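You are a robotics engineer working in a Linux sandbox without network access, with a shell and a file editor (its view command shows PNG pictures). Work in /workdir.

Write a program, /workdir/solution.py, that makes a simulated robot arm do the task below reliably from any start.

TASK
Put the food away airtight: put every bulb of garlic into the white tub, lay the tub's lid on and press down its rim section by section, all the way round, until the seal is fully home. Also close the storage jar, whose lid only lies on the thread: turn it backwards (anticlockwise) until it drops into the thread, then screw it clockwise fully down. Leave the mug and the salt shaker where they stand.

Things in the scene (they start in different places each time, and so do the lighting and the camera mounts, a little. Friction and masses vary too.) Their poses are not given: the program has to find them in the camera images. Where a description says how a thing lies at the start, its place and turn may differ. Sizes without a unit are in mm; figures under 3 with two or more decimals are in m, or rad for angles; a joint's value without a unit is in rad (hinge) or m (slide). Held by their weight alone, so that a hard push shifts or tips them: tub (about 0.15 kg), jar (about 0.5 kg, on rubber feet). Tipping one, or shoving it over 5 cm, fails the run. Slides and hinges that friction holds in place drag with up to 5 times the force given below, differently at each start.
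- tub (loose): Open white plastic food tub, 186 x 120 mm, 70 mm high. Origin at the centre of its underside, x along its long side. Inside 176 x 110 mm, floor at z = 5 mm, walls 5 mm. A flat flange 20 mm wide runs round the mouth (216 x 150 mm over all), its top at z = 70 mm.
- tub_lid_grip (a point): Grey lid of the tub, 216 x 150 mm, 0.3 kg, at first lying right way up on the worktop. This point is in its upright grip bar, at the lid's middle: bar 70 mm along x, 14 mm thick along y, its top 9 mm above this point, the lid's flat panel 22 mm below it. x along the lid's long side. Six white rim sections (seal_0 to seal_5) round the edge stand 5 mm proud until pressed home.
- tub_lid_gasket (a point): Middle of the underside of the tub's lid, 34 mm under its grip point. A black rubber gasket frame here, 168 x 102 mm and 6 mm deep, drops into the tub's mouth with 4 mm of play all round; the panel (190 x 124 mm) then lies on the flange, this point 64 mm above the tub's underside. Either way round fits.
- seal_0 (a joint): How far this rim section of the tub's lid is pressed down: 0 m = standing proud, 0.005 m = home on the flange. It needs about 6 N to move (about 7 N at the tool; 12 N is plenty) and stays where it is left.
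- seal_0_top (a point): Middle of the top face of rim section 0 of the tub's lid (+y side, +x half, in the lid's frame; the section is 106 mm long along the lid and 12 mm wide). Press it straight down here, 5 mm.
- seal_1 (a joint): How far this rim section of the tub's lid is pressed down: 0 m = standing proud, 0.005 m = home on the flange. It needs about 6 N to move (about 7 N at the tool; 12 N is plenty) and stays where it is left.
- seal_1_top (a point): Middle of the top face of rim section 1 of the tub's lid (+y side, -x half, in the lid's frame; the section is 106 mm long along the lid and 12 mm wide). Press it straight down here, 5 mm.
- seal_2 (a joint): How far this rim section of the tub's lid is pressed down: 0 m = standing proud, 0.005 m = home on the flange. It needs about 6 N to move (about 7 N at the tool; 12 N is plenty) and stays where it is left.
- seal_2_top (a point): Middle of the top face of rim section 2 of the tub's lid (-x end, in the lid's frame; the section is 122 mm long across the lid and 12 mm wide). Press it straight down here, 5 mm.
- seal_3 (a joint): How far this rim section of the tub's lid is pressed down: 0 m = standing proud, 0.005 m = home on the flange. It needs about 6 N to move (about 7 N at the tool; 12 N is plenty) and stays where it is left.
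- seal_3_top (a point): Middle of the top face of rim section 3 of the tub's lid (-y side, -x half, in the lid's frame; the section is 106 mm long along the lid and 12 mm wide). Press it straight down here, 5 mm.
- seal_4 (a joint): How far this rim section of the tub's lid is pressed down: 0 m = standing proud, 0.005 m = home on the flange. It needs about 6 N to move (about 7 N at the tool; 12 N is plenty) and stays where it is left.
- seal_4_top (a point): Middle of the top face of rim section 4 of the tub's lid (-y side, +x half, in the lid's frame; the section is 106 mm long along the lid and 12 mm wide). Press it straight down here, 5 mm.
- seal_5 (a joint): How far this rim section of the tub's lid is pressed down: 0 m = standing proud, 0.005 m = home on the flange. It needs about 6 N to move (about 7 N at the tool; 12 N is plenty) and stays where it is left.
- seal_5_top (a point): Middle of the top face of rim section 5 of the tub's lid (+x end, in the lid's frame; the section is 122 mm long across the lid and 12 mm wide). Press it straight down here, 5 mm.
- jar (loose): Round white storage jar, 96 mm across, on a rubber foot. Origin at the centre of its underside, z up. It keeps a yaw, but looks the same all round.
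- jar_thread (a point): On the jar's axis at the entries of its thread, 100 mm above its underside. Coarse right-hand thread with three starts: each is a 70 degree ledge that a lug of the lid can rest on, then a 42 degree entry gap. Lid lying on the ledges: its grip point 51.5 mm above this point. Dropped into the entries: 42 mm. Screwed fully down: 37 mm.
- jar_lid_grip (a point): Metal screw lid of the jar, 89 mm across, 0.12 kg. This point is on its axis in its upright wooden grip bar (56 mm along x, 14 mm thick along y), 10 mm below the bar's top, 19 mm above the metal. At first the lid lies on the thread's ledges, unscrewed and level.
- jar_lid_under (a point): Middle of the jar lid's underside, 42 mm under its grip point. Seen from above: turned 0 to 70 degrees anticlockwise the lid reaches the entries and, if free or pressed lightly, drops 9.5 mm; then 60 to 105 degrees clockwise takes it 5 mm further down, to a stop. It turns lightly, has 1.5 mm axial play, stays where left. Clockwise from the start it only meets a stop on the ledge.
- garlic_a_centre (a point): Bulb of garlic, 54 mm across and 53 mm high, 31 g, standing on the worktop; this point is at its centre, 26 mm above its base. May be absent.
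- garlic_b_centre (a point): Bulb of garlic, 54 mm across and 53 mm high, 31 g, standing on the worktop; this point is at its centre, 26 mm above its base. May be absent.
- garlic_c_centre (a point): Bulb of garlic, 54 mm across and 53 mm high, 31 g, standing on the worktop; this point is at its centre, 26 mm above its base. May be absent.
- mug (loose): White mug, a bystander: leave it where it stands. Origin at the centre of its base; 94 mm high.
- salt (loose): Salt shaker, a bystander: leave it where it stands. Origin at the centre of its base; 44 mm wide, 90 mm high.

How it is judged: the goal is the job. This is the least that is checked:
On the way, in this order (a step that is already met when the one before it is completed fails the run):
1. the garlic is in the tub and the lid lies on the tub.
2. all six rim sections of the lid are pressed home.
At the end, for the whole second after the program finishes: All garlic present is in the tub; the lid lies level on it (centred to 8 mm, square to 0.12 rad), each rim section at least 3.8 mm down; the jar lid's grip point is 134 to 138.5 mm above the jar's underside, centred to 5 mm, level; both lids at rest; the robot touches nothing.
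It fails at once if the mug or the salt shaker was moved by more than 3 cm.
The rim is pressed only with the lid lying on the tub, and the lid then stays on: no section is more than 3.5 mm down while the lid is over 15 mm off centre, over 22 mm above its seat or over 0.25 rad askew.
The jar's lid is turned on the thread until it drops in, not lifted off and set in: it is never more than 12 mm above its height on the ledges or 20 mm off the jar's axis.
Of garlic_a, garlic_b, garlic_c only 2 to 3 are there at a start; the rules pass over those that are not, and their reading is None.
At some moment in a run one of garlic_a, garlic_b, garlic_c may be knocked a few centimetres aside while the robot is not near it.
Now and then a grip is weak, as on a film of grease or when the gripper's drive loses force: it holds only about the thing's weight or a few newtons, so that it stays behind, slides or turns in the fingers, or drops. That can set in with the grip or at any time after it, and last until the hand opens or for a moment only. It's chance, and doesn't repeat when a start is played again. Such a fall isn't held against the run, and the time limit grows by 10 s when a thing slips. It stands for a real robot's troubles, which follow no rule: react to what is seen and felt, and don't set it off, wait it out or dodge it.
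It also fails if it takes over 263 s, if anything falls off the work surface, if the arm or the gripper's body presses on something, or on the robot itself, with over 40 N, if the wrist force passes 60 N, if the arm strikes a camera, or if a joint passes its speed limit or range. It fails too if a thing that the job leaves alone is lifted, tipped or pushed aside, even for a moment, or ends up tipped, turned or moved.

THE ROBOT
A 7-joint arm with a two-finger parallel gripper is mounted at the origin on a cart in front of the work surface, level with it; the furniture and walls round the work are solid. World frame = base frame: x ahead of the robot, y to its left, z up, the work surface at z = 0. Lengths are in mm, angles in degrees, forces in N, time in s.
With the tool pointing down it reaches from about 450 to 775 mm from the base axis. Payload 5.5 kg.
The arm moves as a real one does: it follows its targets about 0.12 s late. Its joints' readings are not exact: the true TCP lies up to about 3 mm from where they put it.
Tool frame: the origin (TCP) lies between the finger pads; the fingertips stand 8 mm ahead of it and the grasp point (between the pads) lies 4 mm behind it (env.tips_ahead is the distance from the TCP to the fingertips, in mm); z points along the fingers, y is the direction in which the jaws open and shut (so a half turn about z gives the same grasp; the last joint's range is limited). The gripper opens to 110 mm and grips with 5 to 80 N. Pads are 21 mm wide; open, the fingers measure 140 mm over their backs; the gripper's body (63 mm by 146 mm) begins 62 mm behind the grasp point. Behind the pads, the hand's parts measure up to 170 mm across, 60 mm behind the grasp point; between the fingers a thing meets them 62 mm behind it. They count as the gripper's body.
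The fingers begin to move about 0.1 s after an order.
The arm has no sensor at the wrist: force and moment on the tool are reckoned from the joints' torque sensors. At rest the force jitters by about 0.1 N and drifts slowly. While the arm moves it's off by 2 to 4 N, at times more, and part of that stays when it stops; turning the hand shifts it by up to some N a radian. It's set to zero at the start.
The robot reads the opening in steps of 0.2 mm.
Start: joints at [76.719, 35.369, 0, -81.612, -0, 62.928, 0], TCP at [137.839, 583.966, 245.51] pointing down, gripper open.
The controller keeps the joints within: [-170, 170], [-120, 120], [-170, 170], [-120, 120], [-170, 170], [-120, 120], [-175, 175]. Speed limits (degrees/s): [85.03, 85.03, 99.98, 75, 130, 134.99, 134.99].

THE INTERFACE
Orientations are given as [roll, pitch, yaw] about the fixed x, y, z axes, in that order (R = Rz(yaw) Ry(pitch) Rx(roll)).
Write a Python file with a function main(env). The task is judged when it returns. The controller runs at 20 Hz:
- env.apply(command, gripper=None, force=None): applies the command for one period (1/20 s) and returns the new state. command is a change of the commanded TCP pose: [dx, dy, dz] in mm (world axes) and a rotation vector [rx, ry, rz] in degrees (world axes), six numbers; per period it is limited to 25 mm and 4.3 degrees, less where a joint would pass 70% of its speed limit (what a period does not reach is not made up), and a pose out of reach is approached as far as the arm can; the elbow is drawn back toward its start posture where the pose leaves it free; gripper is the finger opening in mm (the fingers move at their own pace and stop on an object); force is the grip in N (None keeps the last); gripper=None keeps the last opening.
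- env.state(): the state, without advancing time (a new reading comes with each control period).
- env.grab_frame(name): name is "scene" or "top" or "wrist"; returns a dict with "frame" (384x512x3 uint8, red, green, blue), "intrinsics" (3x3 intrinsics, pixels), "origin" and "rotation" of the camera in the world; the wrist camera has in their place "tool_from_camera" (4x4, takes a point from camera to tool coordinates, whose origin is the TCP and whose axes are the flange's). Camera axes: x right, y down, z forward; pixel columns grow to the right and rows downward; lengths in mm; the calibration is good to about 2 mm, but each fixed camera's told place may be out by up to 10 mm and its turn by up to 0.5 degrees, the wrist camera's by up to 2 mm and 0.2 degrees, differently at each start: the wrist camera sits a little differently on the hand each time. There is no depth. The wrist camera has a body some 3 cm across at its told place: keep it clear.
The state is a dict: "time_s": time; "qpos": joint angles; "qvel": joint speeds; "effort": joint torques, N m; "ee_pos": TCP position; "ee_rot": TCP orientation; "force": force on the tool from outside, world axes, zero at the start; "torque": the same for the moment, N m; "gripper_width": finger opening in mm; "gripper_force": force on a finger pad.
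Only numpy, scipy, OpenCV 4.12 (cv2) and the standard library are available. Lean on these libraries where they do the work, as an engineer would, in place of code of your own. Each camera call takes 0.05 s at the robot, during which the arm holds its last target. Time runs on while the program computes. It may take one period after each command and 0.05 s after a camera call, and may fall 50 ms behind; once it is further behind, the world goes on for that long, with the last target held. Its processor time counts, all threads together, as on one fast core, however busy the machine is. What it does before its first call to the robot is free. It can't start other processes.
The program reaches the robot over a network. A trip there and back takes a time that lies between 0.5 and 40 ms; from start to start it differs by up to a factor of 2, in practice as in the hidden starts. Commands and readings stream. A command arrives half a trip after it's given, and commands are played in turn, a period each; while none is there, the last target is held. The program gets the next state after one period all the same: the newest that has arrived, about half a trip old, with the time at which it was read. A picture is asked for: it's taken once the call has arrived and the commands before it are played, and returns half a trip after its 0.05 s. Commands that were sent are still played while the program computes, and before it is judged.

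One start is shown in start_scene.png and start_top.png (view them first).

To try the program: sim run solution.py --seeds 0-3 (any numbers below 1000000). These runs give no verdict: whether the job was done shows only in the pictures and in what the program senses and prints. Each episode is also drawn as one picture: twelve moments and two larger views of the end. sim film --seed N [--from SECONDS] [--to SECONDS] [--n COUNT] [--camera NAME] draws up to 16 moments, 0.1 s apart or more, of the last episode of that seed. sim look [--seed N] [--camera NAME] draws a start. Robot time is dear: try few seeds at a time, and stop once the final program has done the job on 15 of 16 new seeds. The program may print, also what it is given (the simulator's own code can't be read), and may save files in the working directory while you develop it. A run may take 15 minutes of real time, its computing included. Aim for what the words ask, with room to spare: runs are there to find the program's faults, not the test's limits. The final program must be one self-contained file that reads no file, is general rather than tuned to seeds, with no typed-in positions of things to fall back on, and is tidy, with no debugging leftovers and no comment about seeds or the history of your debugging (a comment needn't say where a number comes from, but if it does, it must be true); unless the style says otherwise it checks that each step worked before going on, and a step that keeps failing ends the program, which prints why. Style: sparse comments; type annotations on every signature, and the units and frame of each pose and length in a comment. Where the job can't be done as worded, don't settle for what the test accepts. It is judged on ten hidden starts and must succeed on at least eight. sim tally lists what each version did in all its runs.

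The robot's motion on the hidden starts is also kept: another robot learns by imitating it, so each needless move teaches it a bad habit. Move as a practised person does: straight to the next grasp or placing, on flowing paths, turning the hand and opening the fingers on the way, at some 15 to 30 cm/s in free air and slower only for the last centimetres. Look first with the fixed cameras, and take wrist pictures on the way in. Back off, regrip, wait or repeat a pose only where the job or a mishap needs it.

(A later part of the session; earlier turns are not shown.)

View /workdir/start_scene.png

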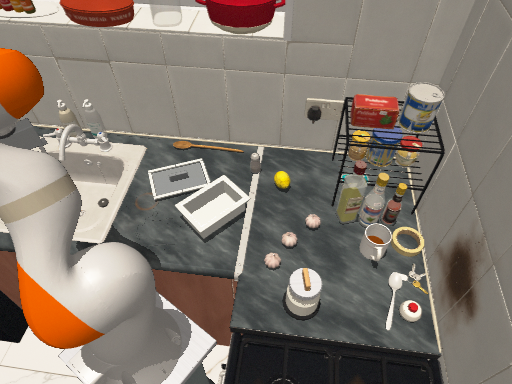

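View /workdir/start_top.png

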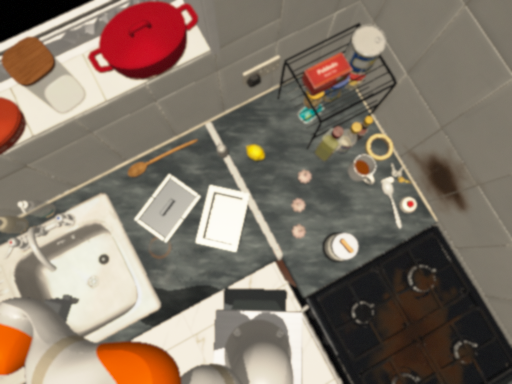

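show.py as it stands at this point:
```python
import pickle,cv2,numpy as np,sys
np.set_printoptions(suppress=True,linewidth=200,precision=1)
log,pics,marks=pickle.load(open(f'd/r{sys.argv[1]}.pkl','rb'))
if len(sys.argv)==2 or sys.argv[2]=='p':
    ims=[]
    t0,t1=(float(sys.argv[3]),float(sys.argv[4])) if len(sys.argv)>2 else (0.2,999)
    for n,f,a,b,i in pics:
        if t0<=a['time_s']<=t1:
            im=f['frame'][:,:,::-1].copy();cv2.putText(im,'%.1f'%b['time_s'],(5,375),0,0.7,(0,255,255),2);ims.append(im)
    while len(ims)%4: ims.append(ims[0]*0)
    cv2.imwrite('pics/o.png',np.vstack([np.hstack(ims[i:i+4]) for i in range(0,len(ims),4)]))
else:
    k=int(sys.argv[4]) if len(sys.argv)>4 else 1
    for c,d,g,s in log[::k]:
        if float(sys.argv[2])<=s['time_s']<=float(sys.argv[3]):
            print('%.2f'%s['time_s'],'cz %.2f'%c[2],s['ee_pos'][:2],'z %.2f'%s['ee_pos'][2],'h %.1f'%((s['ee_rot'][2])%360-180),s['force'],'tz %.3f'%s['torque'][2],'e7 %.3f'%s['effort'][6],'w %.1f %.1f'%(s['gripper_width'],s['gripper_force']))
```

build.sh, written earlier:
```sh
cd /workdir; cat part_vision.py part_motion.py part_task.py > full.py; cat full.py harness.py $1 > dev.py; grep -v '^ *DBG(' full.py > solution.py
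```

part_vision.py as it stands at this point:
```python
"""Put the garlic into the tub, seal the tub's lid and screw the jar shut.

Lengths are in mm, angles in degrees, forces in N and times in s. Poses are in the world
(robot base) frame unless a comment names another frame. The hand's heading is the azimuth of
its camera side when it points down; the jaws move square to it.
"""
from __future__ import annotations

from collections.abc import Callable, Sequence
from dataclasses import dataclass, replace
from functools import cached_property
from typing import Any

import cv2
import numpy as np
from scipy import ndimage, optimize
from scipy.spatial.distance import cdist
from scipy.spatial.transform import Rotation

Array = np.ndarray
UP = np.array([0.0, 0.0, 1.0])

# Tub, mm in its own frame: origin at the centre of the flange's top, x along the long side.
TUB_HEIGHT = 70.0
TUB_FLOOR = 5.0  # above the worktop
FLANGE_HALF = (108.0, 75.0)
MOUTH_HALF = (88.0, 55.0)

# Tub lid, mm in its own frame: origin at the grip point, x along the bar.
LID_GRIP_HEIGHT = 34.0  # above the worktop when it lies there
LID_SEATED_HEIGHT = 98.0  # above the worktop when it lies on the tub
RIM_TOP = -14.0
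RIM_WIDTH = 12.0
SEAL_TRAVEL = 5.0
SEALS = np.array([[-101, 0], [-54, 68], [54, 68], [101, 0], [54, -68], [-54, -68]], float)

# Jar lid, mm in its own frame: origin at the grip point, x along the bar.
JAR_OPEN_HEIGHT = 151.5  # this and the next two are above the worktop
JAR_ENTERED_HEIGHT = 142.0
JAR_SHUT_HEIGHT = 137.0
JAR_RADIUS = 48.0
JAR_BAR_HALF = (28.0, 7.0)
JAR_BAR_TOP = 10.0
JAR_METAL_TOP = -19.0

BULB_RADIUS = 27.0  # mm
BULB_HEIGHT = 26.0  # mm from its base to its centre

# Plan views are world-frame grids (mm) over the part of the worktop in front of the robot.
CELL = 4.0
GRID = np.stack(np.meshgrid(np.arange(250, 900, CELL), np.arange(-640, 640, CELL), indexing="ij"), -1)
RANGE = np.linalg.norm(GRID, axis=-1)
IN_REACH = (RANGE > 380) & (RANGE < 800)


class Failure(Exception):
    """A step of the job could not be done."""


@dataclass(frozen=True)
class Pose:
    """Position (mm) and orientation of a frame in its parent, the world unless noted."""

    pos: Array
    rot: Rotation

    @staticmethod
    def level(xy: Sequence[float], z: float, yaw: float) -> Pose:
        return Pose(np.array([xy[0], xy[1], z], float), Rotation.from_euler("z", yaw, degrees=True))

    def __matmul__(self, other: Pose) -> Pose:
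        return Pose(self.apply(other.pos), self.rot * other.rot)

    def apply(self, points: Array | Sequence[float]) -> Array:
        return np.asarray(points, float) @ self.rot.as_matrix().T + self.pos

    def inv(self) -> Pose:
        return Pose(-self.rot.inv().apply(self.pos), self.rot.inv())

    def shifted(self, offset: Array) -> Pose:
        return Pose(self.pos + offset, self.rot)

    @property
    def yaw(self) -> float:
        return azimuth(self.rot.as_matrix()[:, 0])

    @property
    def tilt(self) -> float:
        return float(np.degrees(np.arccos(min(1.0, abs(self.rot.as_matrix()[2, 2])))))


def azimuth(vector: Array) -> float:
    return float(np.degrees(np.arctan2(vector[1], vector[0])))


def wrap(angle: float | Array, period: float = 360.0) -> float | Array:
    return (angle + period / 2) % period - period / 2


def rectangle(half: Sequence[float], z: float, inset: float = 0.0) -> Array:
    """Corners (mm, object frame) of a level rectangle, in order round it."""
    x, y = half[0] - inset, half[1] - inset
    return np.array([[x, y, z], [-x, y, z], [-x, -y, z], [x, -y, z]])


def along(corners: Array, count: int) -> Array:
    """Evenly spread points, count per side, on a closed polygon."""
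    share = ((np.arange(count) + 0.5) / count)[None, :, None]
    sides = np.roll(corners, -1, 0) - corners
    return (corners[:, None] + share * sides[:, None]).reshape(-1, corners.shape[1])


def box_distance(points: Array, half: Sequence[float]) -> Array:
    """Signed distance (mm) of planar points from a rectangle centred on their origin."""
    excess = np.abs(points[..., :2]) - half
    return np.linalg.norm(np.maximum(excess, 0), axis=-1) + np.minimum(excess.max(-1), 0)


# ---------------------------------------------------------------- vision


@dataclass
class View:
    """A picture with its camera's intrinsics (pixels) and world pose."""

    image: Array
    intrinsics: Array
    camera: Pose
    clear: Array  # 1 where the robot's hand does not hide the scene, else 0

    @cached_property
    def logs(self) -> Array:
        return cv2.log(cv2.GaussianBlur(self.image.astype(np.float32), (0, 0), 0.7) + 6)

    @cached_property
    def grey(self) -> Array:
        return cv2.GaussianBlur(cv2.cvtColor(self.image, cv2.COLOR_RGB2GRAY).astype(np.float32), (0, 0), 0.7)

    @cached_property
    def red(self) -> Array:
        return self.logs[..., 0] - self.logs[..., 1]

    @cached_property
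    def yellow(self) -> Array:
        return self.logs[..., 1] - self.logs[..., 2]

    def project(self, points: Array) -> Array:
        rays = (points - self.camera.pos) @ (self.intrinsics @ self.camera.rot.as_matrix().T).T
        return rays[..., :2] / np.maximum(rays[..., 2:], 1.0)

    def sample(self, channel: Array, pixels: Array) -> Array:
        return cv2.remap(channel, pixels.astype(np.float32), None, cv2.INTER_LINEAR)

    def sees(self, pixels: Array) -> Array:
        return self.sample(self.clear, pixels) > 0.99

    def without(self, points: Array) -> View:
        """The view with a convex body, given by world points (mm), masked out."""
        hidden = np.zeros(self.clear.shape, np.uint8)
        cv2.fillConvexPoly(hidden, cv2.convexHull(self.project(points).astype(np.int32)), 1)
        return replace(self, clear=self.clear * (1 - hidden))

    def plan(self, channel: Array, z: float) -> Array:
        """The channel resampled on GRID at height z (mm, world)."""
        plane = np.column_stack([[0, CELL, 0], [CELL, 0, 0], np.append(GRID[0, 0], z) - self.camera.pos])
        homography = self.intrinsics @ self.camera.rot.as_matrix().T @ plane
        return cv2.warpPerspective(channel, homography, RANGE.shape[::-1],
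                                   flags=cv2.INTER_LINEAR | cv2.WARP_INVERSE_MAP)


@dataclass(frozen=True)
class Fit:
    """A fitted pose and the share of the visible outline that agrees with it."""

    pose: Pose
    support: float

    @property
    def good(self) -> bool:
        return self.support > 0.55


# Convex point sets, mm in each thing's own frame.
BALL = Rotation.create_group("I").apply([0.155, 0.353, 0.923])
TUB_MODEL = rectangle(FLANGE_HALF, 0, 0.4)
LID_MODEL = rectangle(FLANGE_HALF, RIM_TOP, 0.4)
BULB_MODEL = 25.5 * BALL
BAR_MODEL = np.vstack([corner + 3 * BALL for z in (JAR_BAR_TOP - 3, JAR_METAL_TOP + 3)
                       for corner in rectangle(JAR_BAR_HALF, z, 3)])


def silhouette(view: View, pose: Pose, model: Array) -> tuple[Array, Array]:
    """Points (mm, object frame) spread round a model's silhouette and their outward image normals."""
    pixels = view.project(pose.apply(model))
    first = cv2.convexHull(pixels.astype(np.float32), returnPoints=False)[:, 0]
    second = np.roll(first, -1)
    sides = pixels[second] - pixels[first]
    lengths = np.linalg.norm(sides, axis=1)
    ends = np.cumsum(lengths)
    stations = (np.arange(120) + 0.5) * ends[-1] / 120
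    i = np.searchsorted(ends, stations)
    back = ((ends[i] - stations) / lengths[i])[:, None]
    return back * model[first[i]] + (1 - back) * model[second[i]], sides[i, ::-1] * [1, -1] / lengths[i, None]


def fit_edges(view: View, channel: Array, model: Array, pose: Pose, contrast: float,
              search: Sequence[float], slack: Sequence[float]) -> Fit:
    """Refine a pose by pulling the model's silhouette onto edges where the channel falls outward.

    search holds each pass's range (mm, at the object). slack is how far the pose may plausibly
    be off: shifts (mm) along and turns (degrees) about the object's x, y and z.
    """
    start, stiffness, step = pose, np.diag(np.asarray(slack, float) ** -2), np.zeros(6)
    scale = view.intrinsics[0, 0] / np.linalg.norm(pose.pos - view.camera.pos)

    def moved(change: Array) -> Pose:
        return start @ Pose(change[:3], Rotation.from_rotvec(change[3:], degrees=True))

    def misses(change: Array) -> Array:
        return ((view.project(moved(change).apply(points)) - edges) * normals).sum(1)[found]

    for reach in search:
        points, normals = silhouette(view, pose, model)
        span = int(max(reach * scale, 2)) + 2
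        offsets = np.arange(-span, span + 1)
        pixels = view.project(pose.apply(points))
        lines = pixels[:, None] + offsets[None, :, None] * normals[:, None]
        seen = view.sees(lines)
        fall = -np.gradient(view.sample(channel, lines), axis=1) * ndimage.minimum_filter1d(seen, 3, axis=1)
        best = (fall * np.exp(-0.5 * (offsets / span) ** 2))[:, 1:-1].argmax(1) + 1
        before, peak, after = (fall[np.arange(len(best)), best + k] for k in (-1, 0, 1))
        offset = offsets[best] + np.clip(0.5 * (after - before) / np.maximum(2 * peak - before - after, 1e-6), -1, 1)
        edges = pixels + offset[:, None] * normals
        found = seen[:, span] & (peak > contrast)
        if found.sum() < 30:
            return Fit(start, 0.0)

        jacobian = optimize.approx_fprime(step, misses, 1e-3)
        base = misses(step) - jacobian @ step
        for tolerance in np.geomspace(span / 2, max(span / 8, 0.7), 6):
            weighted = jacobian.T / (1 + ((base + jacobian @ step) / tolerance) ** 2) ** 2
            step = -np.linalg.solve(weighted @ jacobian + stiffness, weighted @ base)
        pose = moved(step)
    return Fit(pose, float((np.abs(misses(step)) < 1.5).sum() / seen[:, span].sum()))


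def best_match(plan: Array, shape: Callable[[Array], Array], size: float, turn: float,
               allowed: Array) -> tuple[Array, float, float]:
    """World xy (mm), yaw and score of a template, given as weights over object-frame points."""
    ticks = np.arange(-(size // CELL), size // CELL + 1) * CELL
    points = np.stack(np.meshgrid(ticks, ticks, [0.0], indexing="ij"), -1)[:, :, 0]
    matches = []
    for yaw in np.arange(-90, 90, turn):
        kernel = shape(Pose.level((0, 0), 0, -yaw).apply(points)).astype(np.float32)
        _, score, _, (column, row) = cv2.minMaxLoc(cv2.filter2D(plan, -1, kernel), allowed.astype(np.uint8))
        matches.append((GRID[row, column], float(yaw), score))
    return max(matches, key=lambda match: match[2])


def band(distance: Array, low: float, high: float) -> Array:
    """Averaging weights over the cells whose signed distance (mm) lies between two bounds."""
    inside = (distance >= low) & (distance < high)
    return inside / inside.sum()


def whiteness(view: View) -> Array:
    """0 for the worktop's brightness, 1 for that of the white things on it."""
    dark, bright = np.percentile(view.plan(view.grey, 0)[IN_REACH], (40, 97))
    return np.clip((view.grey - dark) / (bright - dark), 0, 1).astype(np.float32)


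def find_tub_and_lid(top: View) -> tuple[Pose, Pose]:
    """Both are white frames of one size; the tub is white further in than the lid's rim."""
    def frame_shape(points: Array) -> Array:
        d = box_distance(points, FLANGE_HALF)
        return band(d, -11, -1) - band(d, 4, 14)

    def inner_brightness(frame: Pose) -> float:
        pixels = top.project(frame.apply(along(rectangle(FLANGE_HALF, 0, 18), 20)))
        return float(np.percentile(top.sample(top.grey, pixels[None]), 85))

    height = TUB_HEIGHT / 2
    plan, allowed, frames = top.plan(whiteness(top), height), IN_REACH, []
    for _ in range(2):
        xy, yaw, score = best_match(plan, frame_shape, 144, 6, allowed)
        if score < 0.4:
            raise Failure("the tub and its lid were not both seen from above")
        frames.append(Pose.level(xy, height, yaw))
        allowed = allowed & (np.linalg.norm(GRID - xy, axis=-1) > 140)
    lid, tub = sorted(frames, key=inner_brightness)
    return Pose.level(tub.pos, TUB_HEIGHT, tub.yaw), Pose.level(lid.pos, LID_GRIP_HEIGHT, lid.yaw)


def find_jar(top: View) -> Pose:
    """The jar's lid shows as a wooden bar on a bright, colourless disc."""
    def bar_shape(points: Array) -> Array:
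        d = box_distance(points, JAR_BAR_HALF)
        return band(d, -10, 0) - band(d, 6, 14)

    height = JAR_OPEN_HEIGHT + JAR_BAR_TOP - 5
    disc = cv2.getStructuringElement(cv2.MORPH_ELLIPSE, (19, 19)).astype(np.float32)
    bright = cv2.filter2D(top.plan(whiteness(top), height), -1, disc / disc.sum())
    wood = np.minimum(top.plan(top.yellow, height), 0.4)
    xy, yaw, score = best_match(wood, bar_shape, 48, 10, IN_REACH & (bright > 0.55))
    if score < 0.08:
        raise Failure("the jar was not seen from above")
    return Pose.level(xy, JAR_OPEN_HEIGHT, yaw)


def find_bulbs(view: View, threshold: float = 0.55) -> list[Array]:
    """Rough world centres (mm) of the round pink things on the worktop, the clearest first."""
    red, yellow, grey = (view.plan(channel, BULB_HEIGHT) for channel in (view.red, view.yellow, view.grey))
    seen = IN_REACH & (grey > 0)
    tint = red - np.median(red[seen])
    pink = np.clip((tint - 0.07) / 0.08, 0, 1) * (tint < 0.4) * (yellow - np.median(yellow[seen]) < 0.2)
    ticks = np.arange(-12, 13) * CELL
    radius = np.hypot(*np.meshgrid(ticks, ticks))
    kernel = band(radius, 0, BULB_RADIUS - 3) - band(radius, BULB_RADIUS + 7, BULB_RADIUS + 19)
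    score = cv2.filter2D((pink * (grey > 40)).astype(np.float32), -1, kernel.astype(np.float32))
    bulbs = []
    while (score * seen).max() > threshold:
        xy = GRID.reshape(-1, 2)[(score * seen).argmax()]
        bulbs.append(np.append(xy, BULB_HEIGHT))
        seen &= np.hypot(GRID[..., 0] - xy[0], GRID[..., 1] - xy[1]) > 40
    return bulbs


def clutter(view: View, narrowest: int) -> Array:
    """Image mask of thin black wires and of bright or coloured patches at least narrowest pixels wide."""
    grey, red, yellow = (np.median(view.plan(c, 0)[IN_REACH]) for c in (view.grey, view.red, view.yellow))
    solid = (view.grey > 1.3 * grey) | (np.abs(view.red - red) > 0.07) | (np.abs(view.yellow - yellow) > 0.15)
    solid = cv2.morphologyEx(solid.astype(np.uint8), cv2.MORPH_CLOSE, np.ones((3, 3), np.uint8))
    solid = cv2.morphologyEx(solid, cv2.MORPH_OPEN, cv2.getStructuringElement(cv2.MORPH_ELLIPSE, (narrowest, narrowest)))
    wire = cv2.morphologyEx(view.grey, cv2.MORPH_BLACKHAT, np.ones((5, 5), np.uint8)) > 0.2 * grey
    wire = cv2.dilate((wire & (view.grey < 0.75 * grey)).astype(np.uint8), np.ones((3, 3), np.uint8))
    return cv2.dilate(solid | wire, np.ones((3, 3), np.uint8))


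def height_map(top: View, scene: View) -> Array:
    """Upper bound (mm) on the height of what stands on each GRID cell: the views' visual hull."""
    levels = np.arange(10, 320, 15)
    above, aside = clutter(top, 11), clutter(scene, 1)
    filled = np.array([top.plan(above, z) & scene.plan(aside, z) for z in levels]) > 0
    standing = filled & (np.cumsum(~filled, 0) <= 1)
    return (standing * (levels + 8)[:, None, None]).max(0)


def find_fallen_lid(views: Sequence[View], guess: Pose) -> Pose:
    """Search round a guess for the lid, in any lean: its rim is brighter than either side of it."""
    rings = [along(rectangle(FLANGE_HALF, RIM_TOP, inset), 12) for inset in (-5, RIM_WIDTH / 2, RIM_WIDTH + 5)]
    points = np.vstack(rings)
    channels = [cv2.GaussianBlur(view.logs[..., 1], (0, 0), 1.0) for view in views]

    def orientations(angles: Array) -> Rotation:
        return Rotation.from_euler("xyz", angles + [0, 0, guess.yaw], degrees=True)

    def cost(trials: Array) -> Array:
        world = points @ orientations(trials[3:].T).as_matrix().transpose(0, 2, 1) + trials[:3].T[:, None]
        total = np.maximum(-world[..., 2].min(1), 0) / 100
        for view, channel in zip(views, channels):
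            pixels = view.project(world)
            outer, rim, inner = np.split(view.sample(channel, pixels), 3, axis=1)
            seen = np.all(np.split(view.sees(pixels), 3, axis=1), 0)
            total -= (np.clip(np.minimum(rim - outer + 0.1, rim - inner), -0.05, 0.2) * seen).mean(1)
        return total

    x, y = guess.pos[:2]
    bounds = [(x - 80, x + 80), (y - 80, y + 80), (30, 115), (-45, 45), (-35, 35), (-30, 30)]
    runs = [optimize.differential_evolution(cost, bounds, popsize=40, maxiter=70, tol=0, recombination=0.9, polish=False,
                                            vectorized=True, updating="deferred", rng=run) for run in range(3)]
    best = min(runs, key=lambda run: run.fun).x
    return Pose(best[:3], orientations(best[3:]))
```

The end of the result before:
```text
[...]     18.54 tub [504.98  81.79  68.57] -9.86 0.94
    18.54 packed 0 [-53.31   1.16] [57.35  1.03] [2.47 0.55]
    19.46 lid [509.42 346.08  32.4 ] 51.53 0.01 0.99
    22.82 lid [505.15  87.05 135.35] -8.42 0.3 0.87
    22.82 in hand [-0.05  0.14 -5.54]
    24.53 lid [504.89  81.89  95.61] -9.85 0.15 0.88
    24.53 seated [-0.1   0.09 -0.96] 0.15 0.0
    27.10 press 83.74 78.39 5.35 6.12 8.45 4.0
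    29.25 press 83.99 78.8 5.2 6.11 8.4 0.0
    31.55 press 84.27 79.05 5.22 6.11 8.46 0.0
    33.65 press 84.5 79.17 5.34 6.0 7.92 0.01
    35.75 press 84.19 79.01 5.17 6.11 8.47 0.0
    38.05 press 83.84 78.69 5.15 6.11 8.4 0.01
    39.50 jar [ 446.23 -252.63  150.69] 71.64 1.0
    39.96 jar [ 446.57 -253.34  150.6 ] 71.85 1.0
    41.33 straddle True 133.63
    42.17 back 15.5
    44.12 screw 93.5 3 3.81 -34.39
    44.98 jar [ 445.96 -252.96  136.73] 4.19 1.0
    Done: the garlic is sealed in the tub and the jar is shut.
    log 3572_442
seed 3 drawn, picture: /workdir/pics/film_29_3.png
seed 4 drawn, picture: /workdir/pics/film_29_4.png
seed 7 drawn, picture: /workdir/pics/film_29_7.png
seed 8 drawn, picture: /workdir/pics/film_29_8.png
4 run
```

```bash
cd /workdir; python3 show.py 3545_534 p 17 37; python3 show.py 3545_534 15.3 16.3
```

View /workdir/pics/o.png

```text
15.32 cz 29.76 [523.4 298.8] z 37.86 h -42.5 [-1.6 -4.3  1. ] tz 0.294 e7 0.301 w 39.9 0.0
15.37 cz 28.67 [523.3 298.8] z 34.17 h -42.5 [-2.5 -5.2 -0. ] tz 0.352 e7 0.339 w 39.9 0.0
15.42 cz 28.58 [523.3 298.7] z 31.37 h -42.5 [-3.1 -3.6 -1.2] tz 0.245 e7 0.306 w 39.9 0.0
15.47 cz 28.58 [523.2 298.7] z 29.76 h -42.5 [-3.3 -3.5 -0.4] tz 0.247 e7 0.280 w 39.9 0.0
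15.52 cz 28.58 [523.3 298.7] z 29.03 h -42.5 [-3.2 -3.5  0.4] tz 0.262 e7 0.273 w 39.9 0.0
15.57 cz 28.58 [523.3 298.7] z 28.75 h -42.5 [-3.2 -3.6  1.3] tz 0.247 e7 0.270 w 33.2 0.0
15.62 cz 28.58 [523.3 298.8] z 28.65 h -42.5 [-3.5 -3.9  1. ] tz 0.271 e7 0.263 w 17.2 0.0
15.67 cz 28.58 [523.4 298.8] z 28.63 h -42.5 [-3.9 -4.6  2.6] tz 0.171 e7 0.174 w 14.0 15.0
15.72 cz 28.58 [523.4 298.8] z 28.63 h -42.5 [-4.1 -4.7  2.9] tz 0.176 e7 0.187 w 14.0 15.0
15.77 cz 29.47 [523.4 298.8] z 28.64 h -42.5 [-3.7 -4.5  2.1] tz 0.172 e7 0.206 w 14.0 15.0
15.82 cz 32.09 [523.4 298.7] z 28.86 h -42.5 [-2.9 -3.3 -3.4] tz 0.251 e7 0.276 w 14.0 15.0
15.87 cz 36.46 [523.3 298.7] z 29.87 h -42.5 [-3.6 -3.4 -1.1] tz 0.217 e7 0.229 w 14.0 9.2
15.92 cz 42.59 [523.2 298.7] z 32.24 h -42.5 [-2.6 -3.4 -2.3] tz 0.183 e7 0.227 w 14.0 8.0
15.97 cz 50.46 [523.2 298.7] z 36.19 h -42.5 [-1.3 -4.6 -2.7] tz 0.298 e7 0.331 w 14.0 7.9
16.02 cz 60.09 [523.2 298.7] z 41.83 h -42.5 [-2.6 -4.  -2.9] tz 0.279 e7 0.310 w 14.0 7.9
16.07 cz 71.01 [523.2 298.7] z 49.20 h -42.5 [-3.2 -4.8 -2.6] tz 0.320 e7 0.333 w 13.8 7.9
16.12 cz 82.01 [523.3 298.7] z 58.19 h -42.5 [-2.4 -2.1 -1.7] tz 0.168 e7 0.163 w 6.8 0.0
16.23 cz 82.01 [523.7 299. ] z 77.58 h -42.5 [-2.  -3.8  2.8] tz 0.268 e7 0.224 w 0.5 0.0
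16.28 cz 82.01 [523.7 299. ] z 80.36 h -42.5 [-2.2 -3.2  0.7] tz 0.229 e7 0.258 w 0.5 0.0
```

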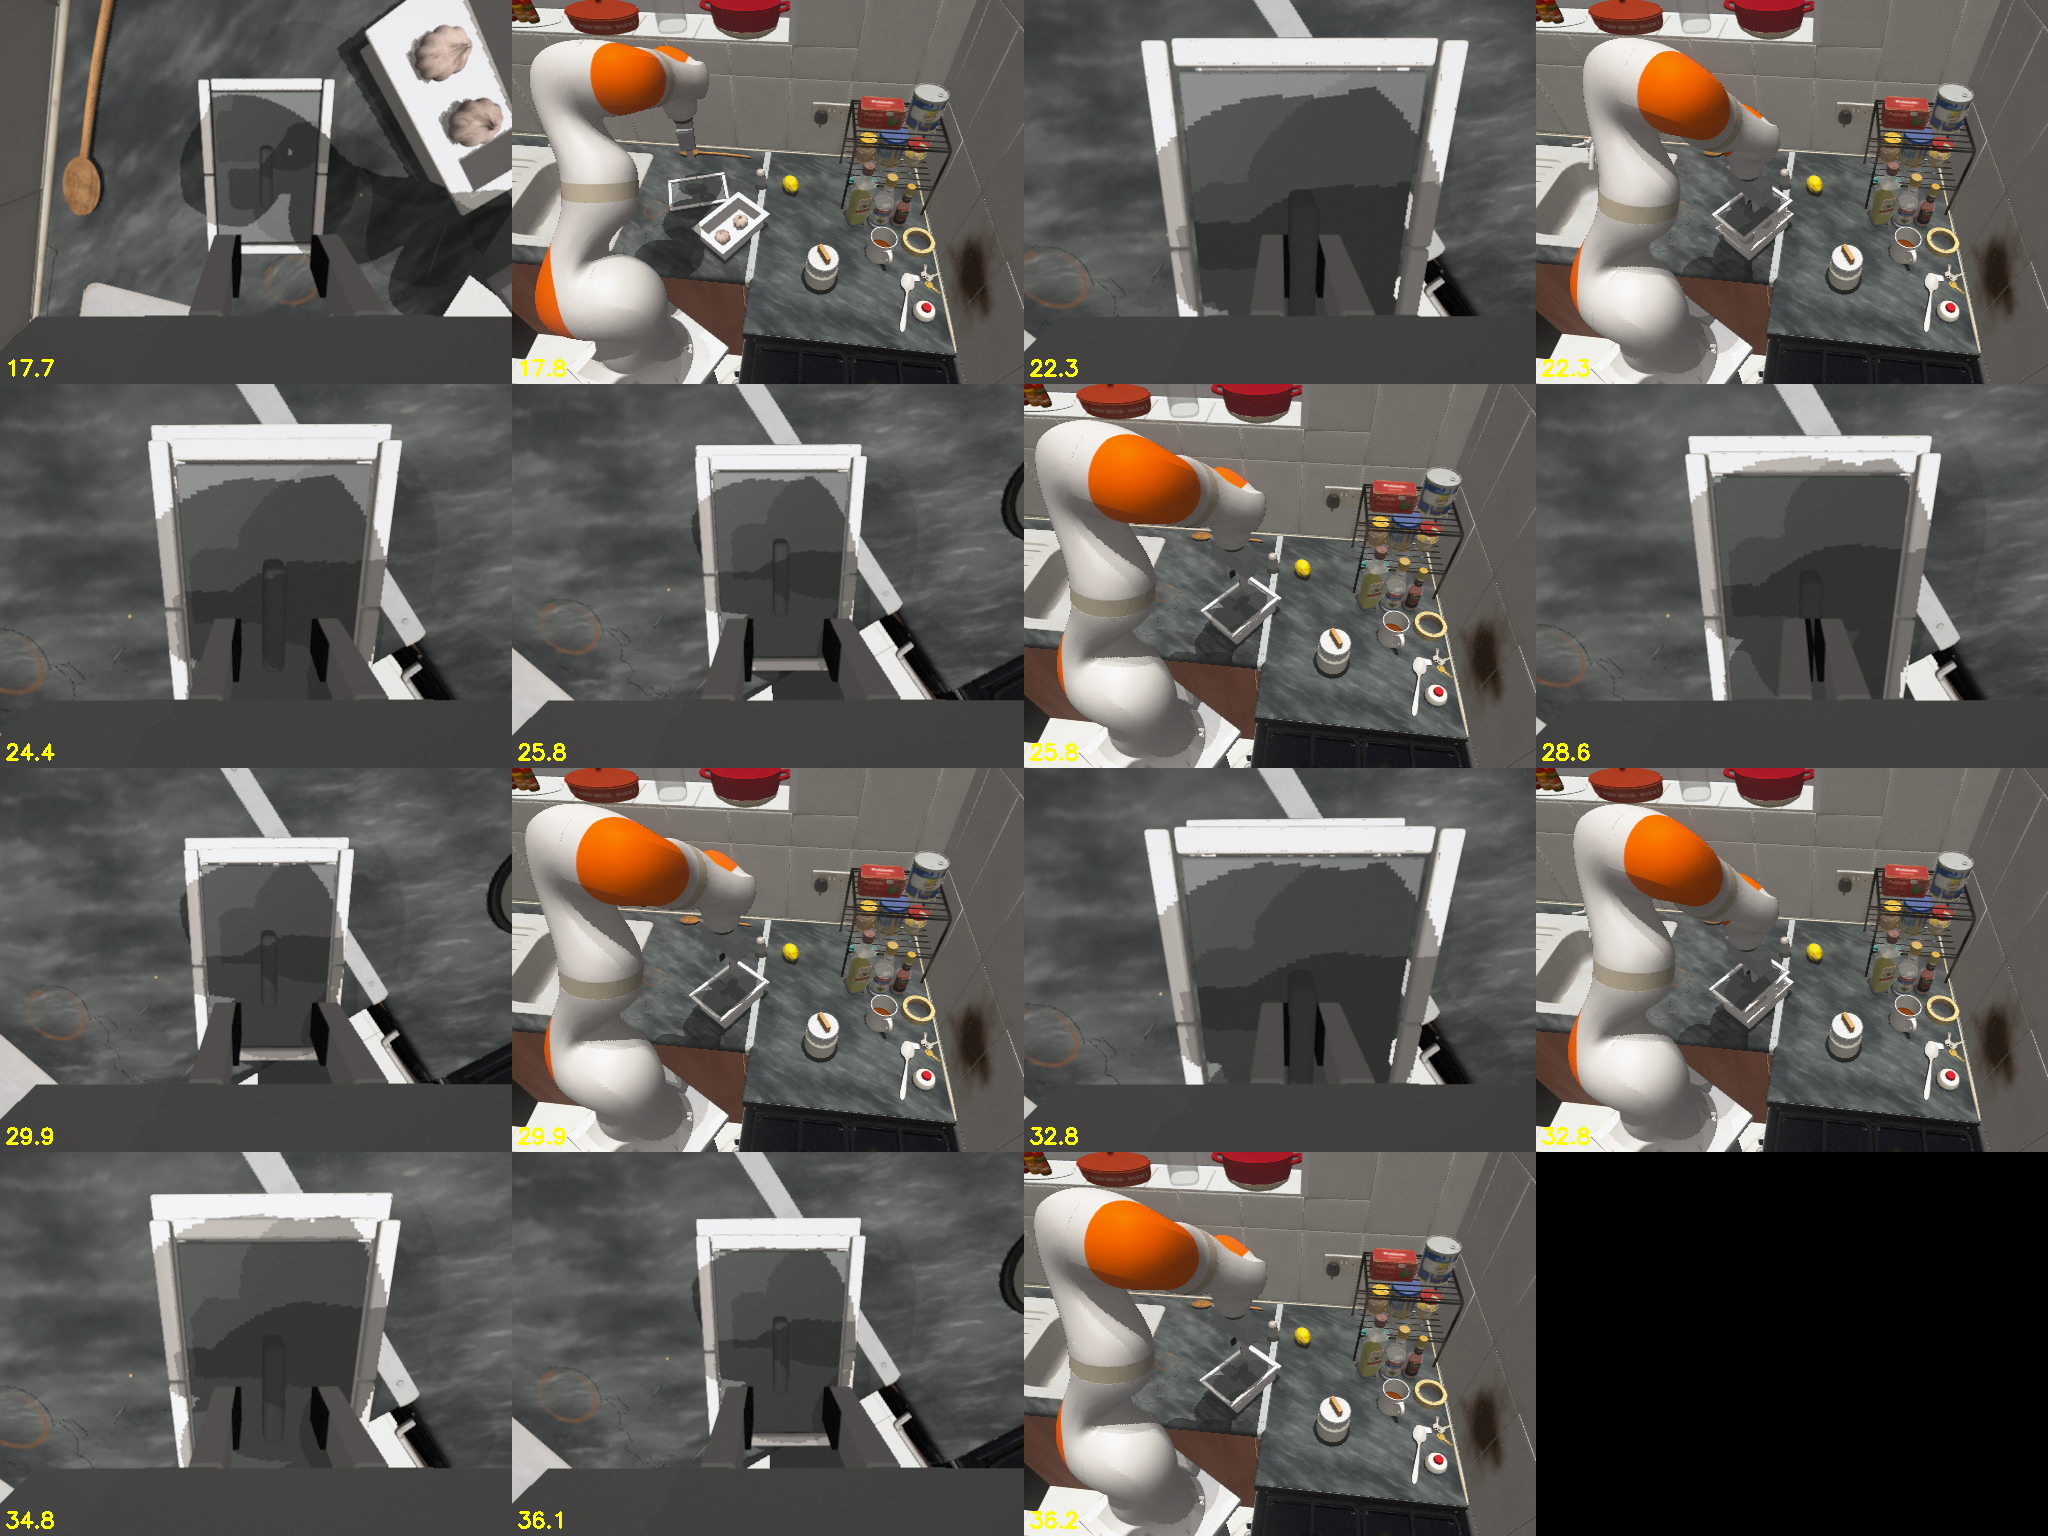

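```bash
cd /workdir; python3 - <<'E'
s=open('part_vision.py').read()
s=s.replace('''              search: Sequence[float], slack: Sequence[float]) -> Fit:''','''              search: Sequence[float], slack: Sequence[float], hole: Array | None = None) -> Fit:''')
s=s.replace('''about the object's x, y and z.
''','''about the object's x, y and z. hole is a
    second outline, at which the channel falls inward.
''')
s=s.replace('''        points, normals = silhouette(view, pose, model)
''','''        points, normals = silhouette(view, pose, model)
        if hole is not None:
            inner, outward = silhouette(view, pose, hole)
            points, normals = np.vstack([points, inner]), np.vstack([normals, -outward])
''')
open('part_vision.py','w').write(s)
E
sh build.sh; cat > t11.py <<'E'
exec(open('t5.py').read())
cases=[('3545_534',24.4,(445.9,78.8,100,-6.7)),('3545_534',25.8,(445.9,78.8,100,-6.7)),('3545_534',29.9,(445,78,100,-6)),('3545_534',34.8,(438,78,100,-6)),('3545_534',36.1,(438,78,100,-6)),('3545_534',17.7,(523,299,34,-42)),('3545_534',14.4,(523,299,34,-42)),
('3317_482',20.6,(445,102,98,6)),('3588_370',18.8,(442,19.5,98,1.5)),('3572_442',24.6,(505,82,96,-10)),('3330_411',25.6,(576,130,98,6)),('3458_376',20.2,(519.5,10,97,-8.5))]
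for k,t,g in cases:
    v=at(load(k)[1],t);P=Pose.level(g,g[2],g[3]);o=[]
    for M,H,ch in((LID_MODEL,None,v.grey),(LID_MODEL,rectangle(FLANGE_HALF,-14,11.6),v.grey),(LID_MODEL,rectangle(FLANGE_HALF,-14,11),v.grey),(rectangle(FLANGE_HALF,-14,11.6),None,-v.grey)):
        f=fit_edges(v,ch,M,P,4,(6,3,2),(5,5,5,3,3,3),H);o.append('%s t%.1f s%.2f |'%(f.pose.pos.round(1),f.pose.tilt,f.support))
    print(t,*o)
E
python3 t11.py
```

```text
24.4 [445.4  79.5 100.6] t1.9 s0.78 | [445.8  79.4 100.8] t2.1 s0.80 | [445.1  79.  100.2] t1.6 s0.83 | [446.   79.3 101. ] t2.4 s0.93 |
25.8 [445.2  79.  100.9] t1.4 s0.85 | [445.5  79.4 100.9] t1.5 s0.80 | [445.2  79.3 100.5] t1.6 s0.84 | [445.2  80.1  98.8] t0.3 s0.83 |
29.9 [444.6  77.8 101. ] t1.5 s0.87 | [445.   78.4 100.9] t1.7 s0.79 | [444.7  78.  100.6] t1.6 s0.84 | [444.6  78.6  98.9] t0.6 s0.82 |
34.8 [439.   78.6 100.9] t1.9 s0.78 | [439.   78.5 101. ] t2.0 s0.77 | [439.3  78.  100.5] t2.0 s0.82 | [438.5  80.2  94.4] t2.1 s0.74 |
36.1 [438.7  78.2 100.9] t1.3 s0.91 | [438.9  78.6 100.9] t1.4 s0.83 | [438.9  78.5 100.6] t1.5 s0.85 | [439.2  78.7  99.1] t1.5 s0.85 |
17.7 [523.6 299.5  34.7] t0.3 s1.00 | [523.9 300.2  33.6] t0.9 s1.00 | [523.6 300.5  32.5] t1.1 s0.99 | [523.6 299.8  32.6] t0.2 s1.00 |
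14.4 [523.2 298.5  34.3] t0.6 s0.99 | [523.3 298.8  33.5] t0.3 s1.00 | [522.9 299.3  33.2] t0.5 s1.00 | [523.5 299.   32.4] t0.4 s1.00 |
20.6 [445.1 102.2  97. ] t0.3 s0.87 | [445.3 102.3  97.3] t0.4 s0.91 | [444.9 102.1  96.5] t0.4 s0.94 | [445.4 102.5  97.6] t0.6 s0.96 |
18.8 [442.   19.6  97.9] t0.2 s0.91 | [442.1  19.1  98. ] t0.6 s0.80 | [441.8  17.9  98.3] t2.1 s0.79 | [440.4  21.2  91.2] t0.4 s0.78 |
24.6 [504.9  82.   95.6] t0.2 s0.88 | [505.   81.7  95.8] t0.3 s0.88 | [504.8  82.5  95. ] t0.7 s0.91 | [506.1  83.5  89.2] t0.5 s0.91 |
25.6 [576.4 129.9  98.1] t0.3 s0.90 | [576.6 130.3  98.3] t0.6 s0.93 | [576.2 129.9  97.6] t0.4 s0.94 | [576.7 130.3  98.6] t0.5 s0.96 |
20.2 [519.5  10.1  96.4] t0.3 s0.90 | [519.6  10.2  96.5] t0.3 s0.83 | [519.5   9.9  96. ] t0.3 s0.93 | [517.4   8.   91.3] t0.2 s0.95 |
```

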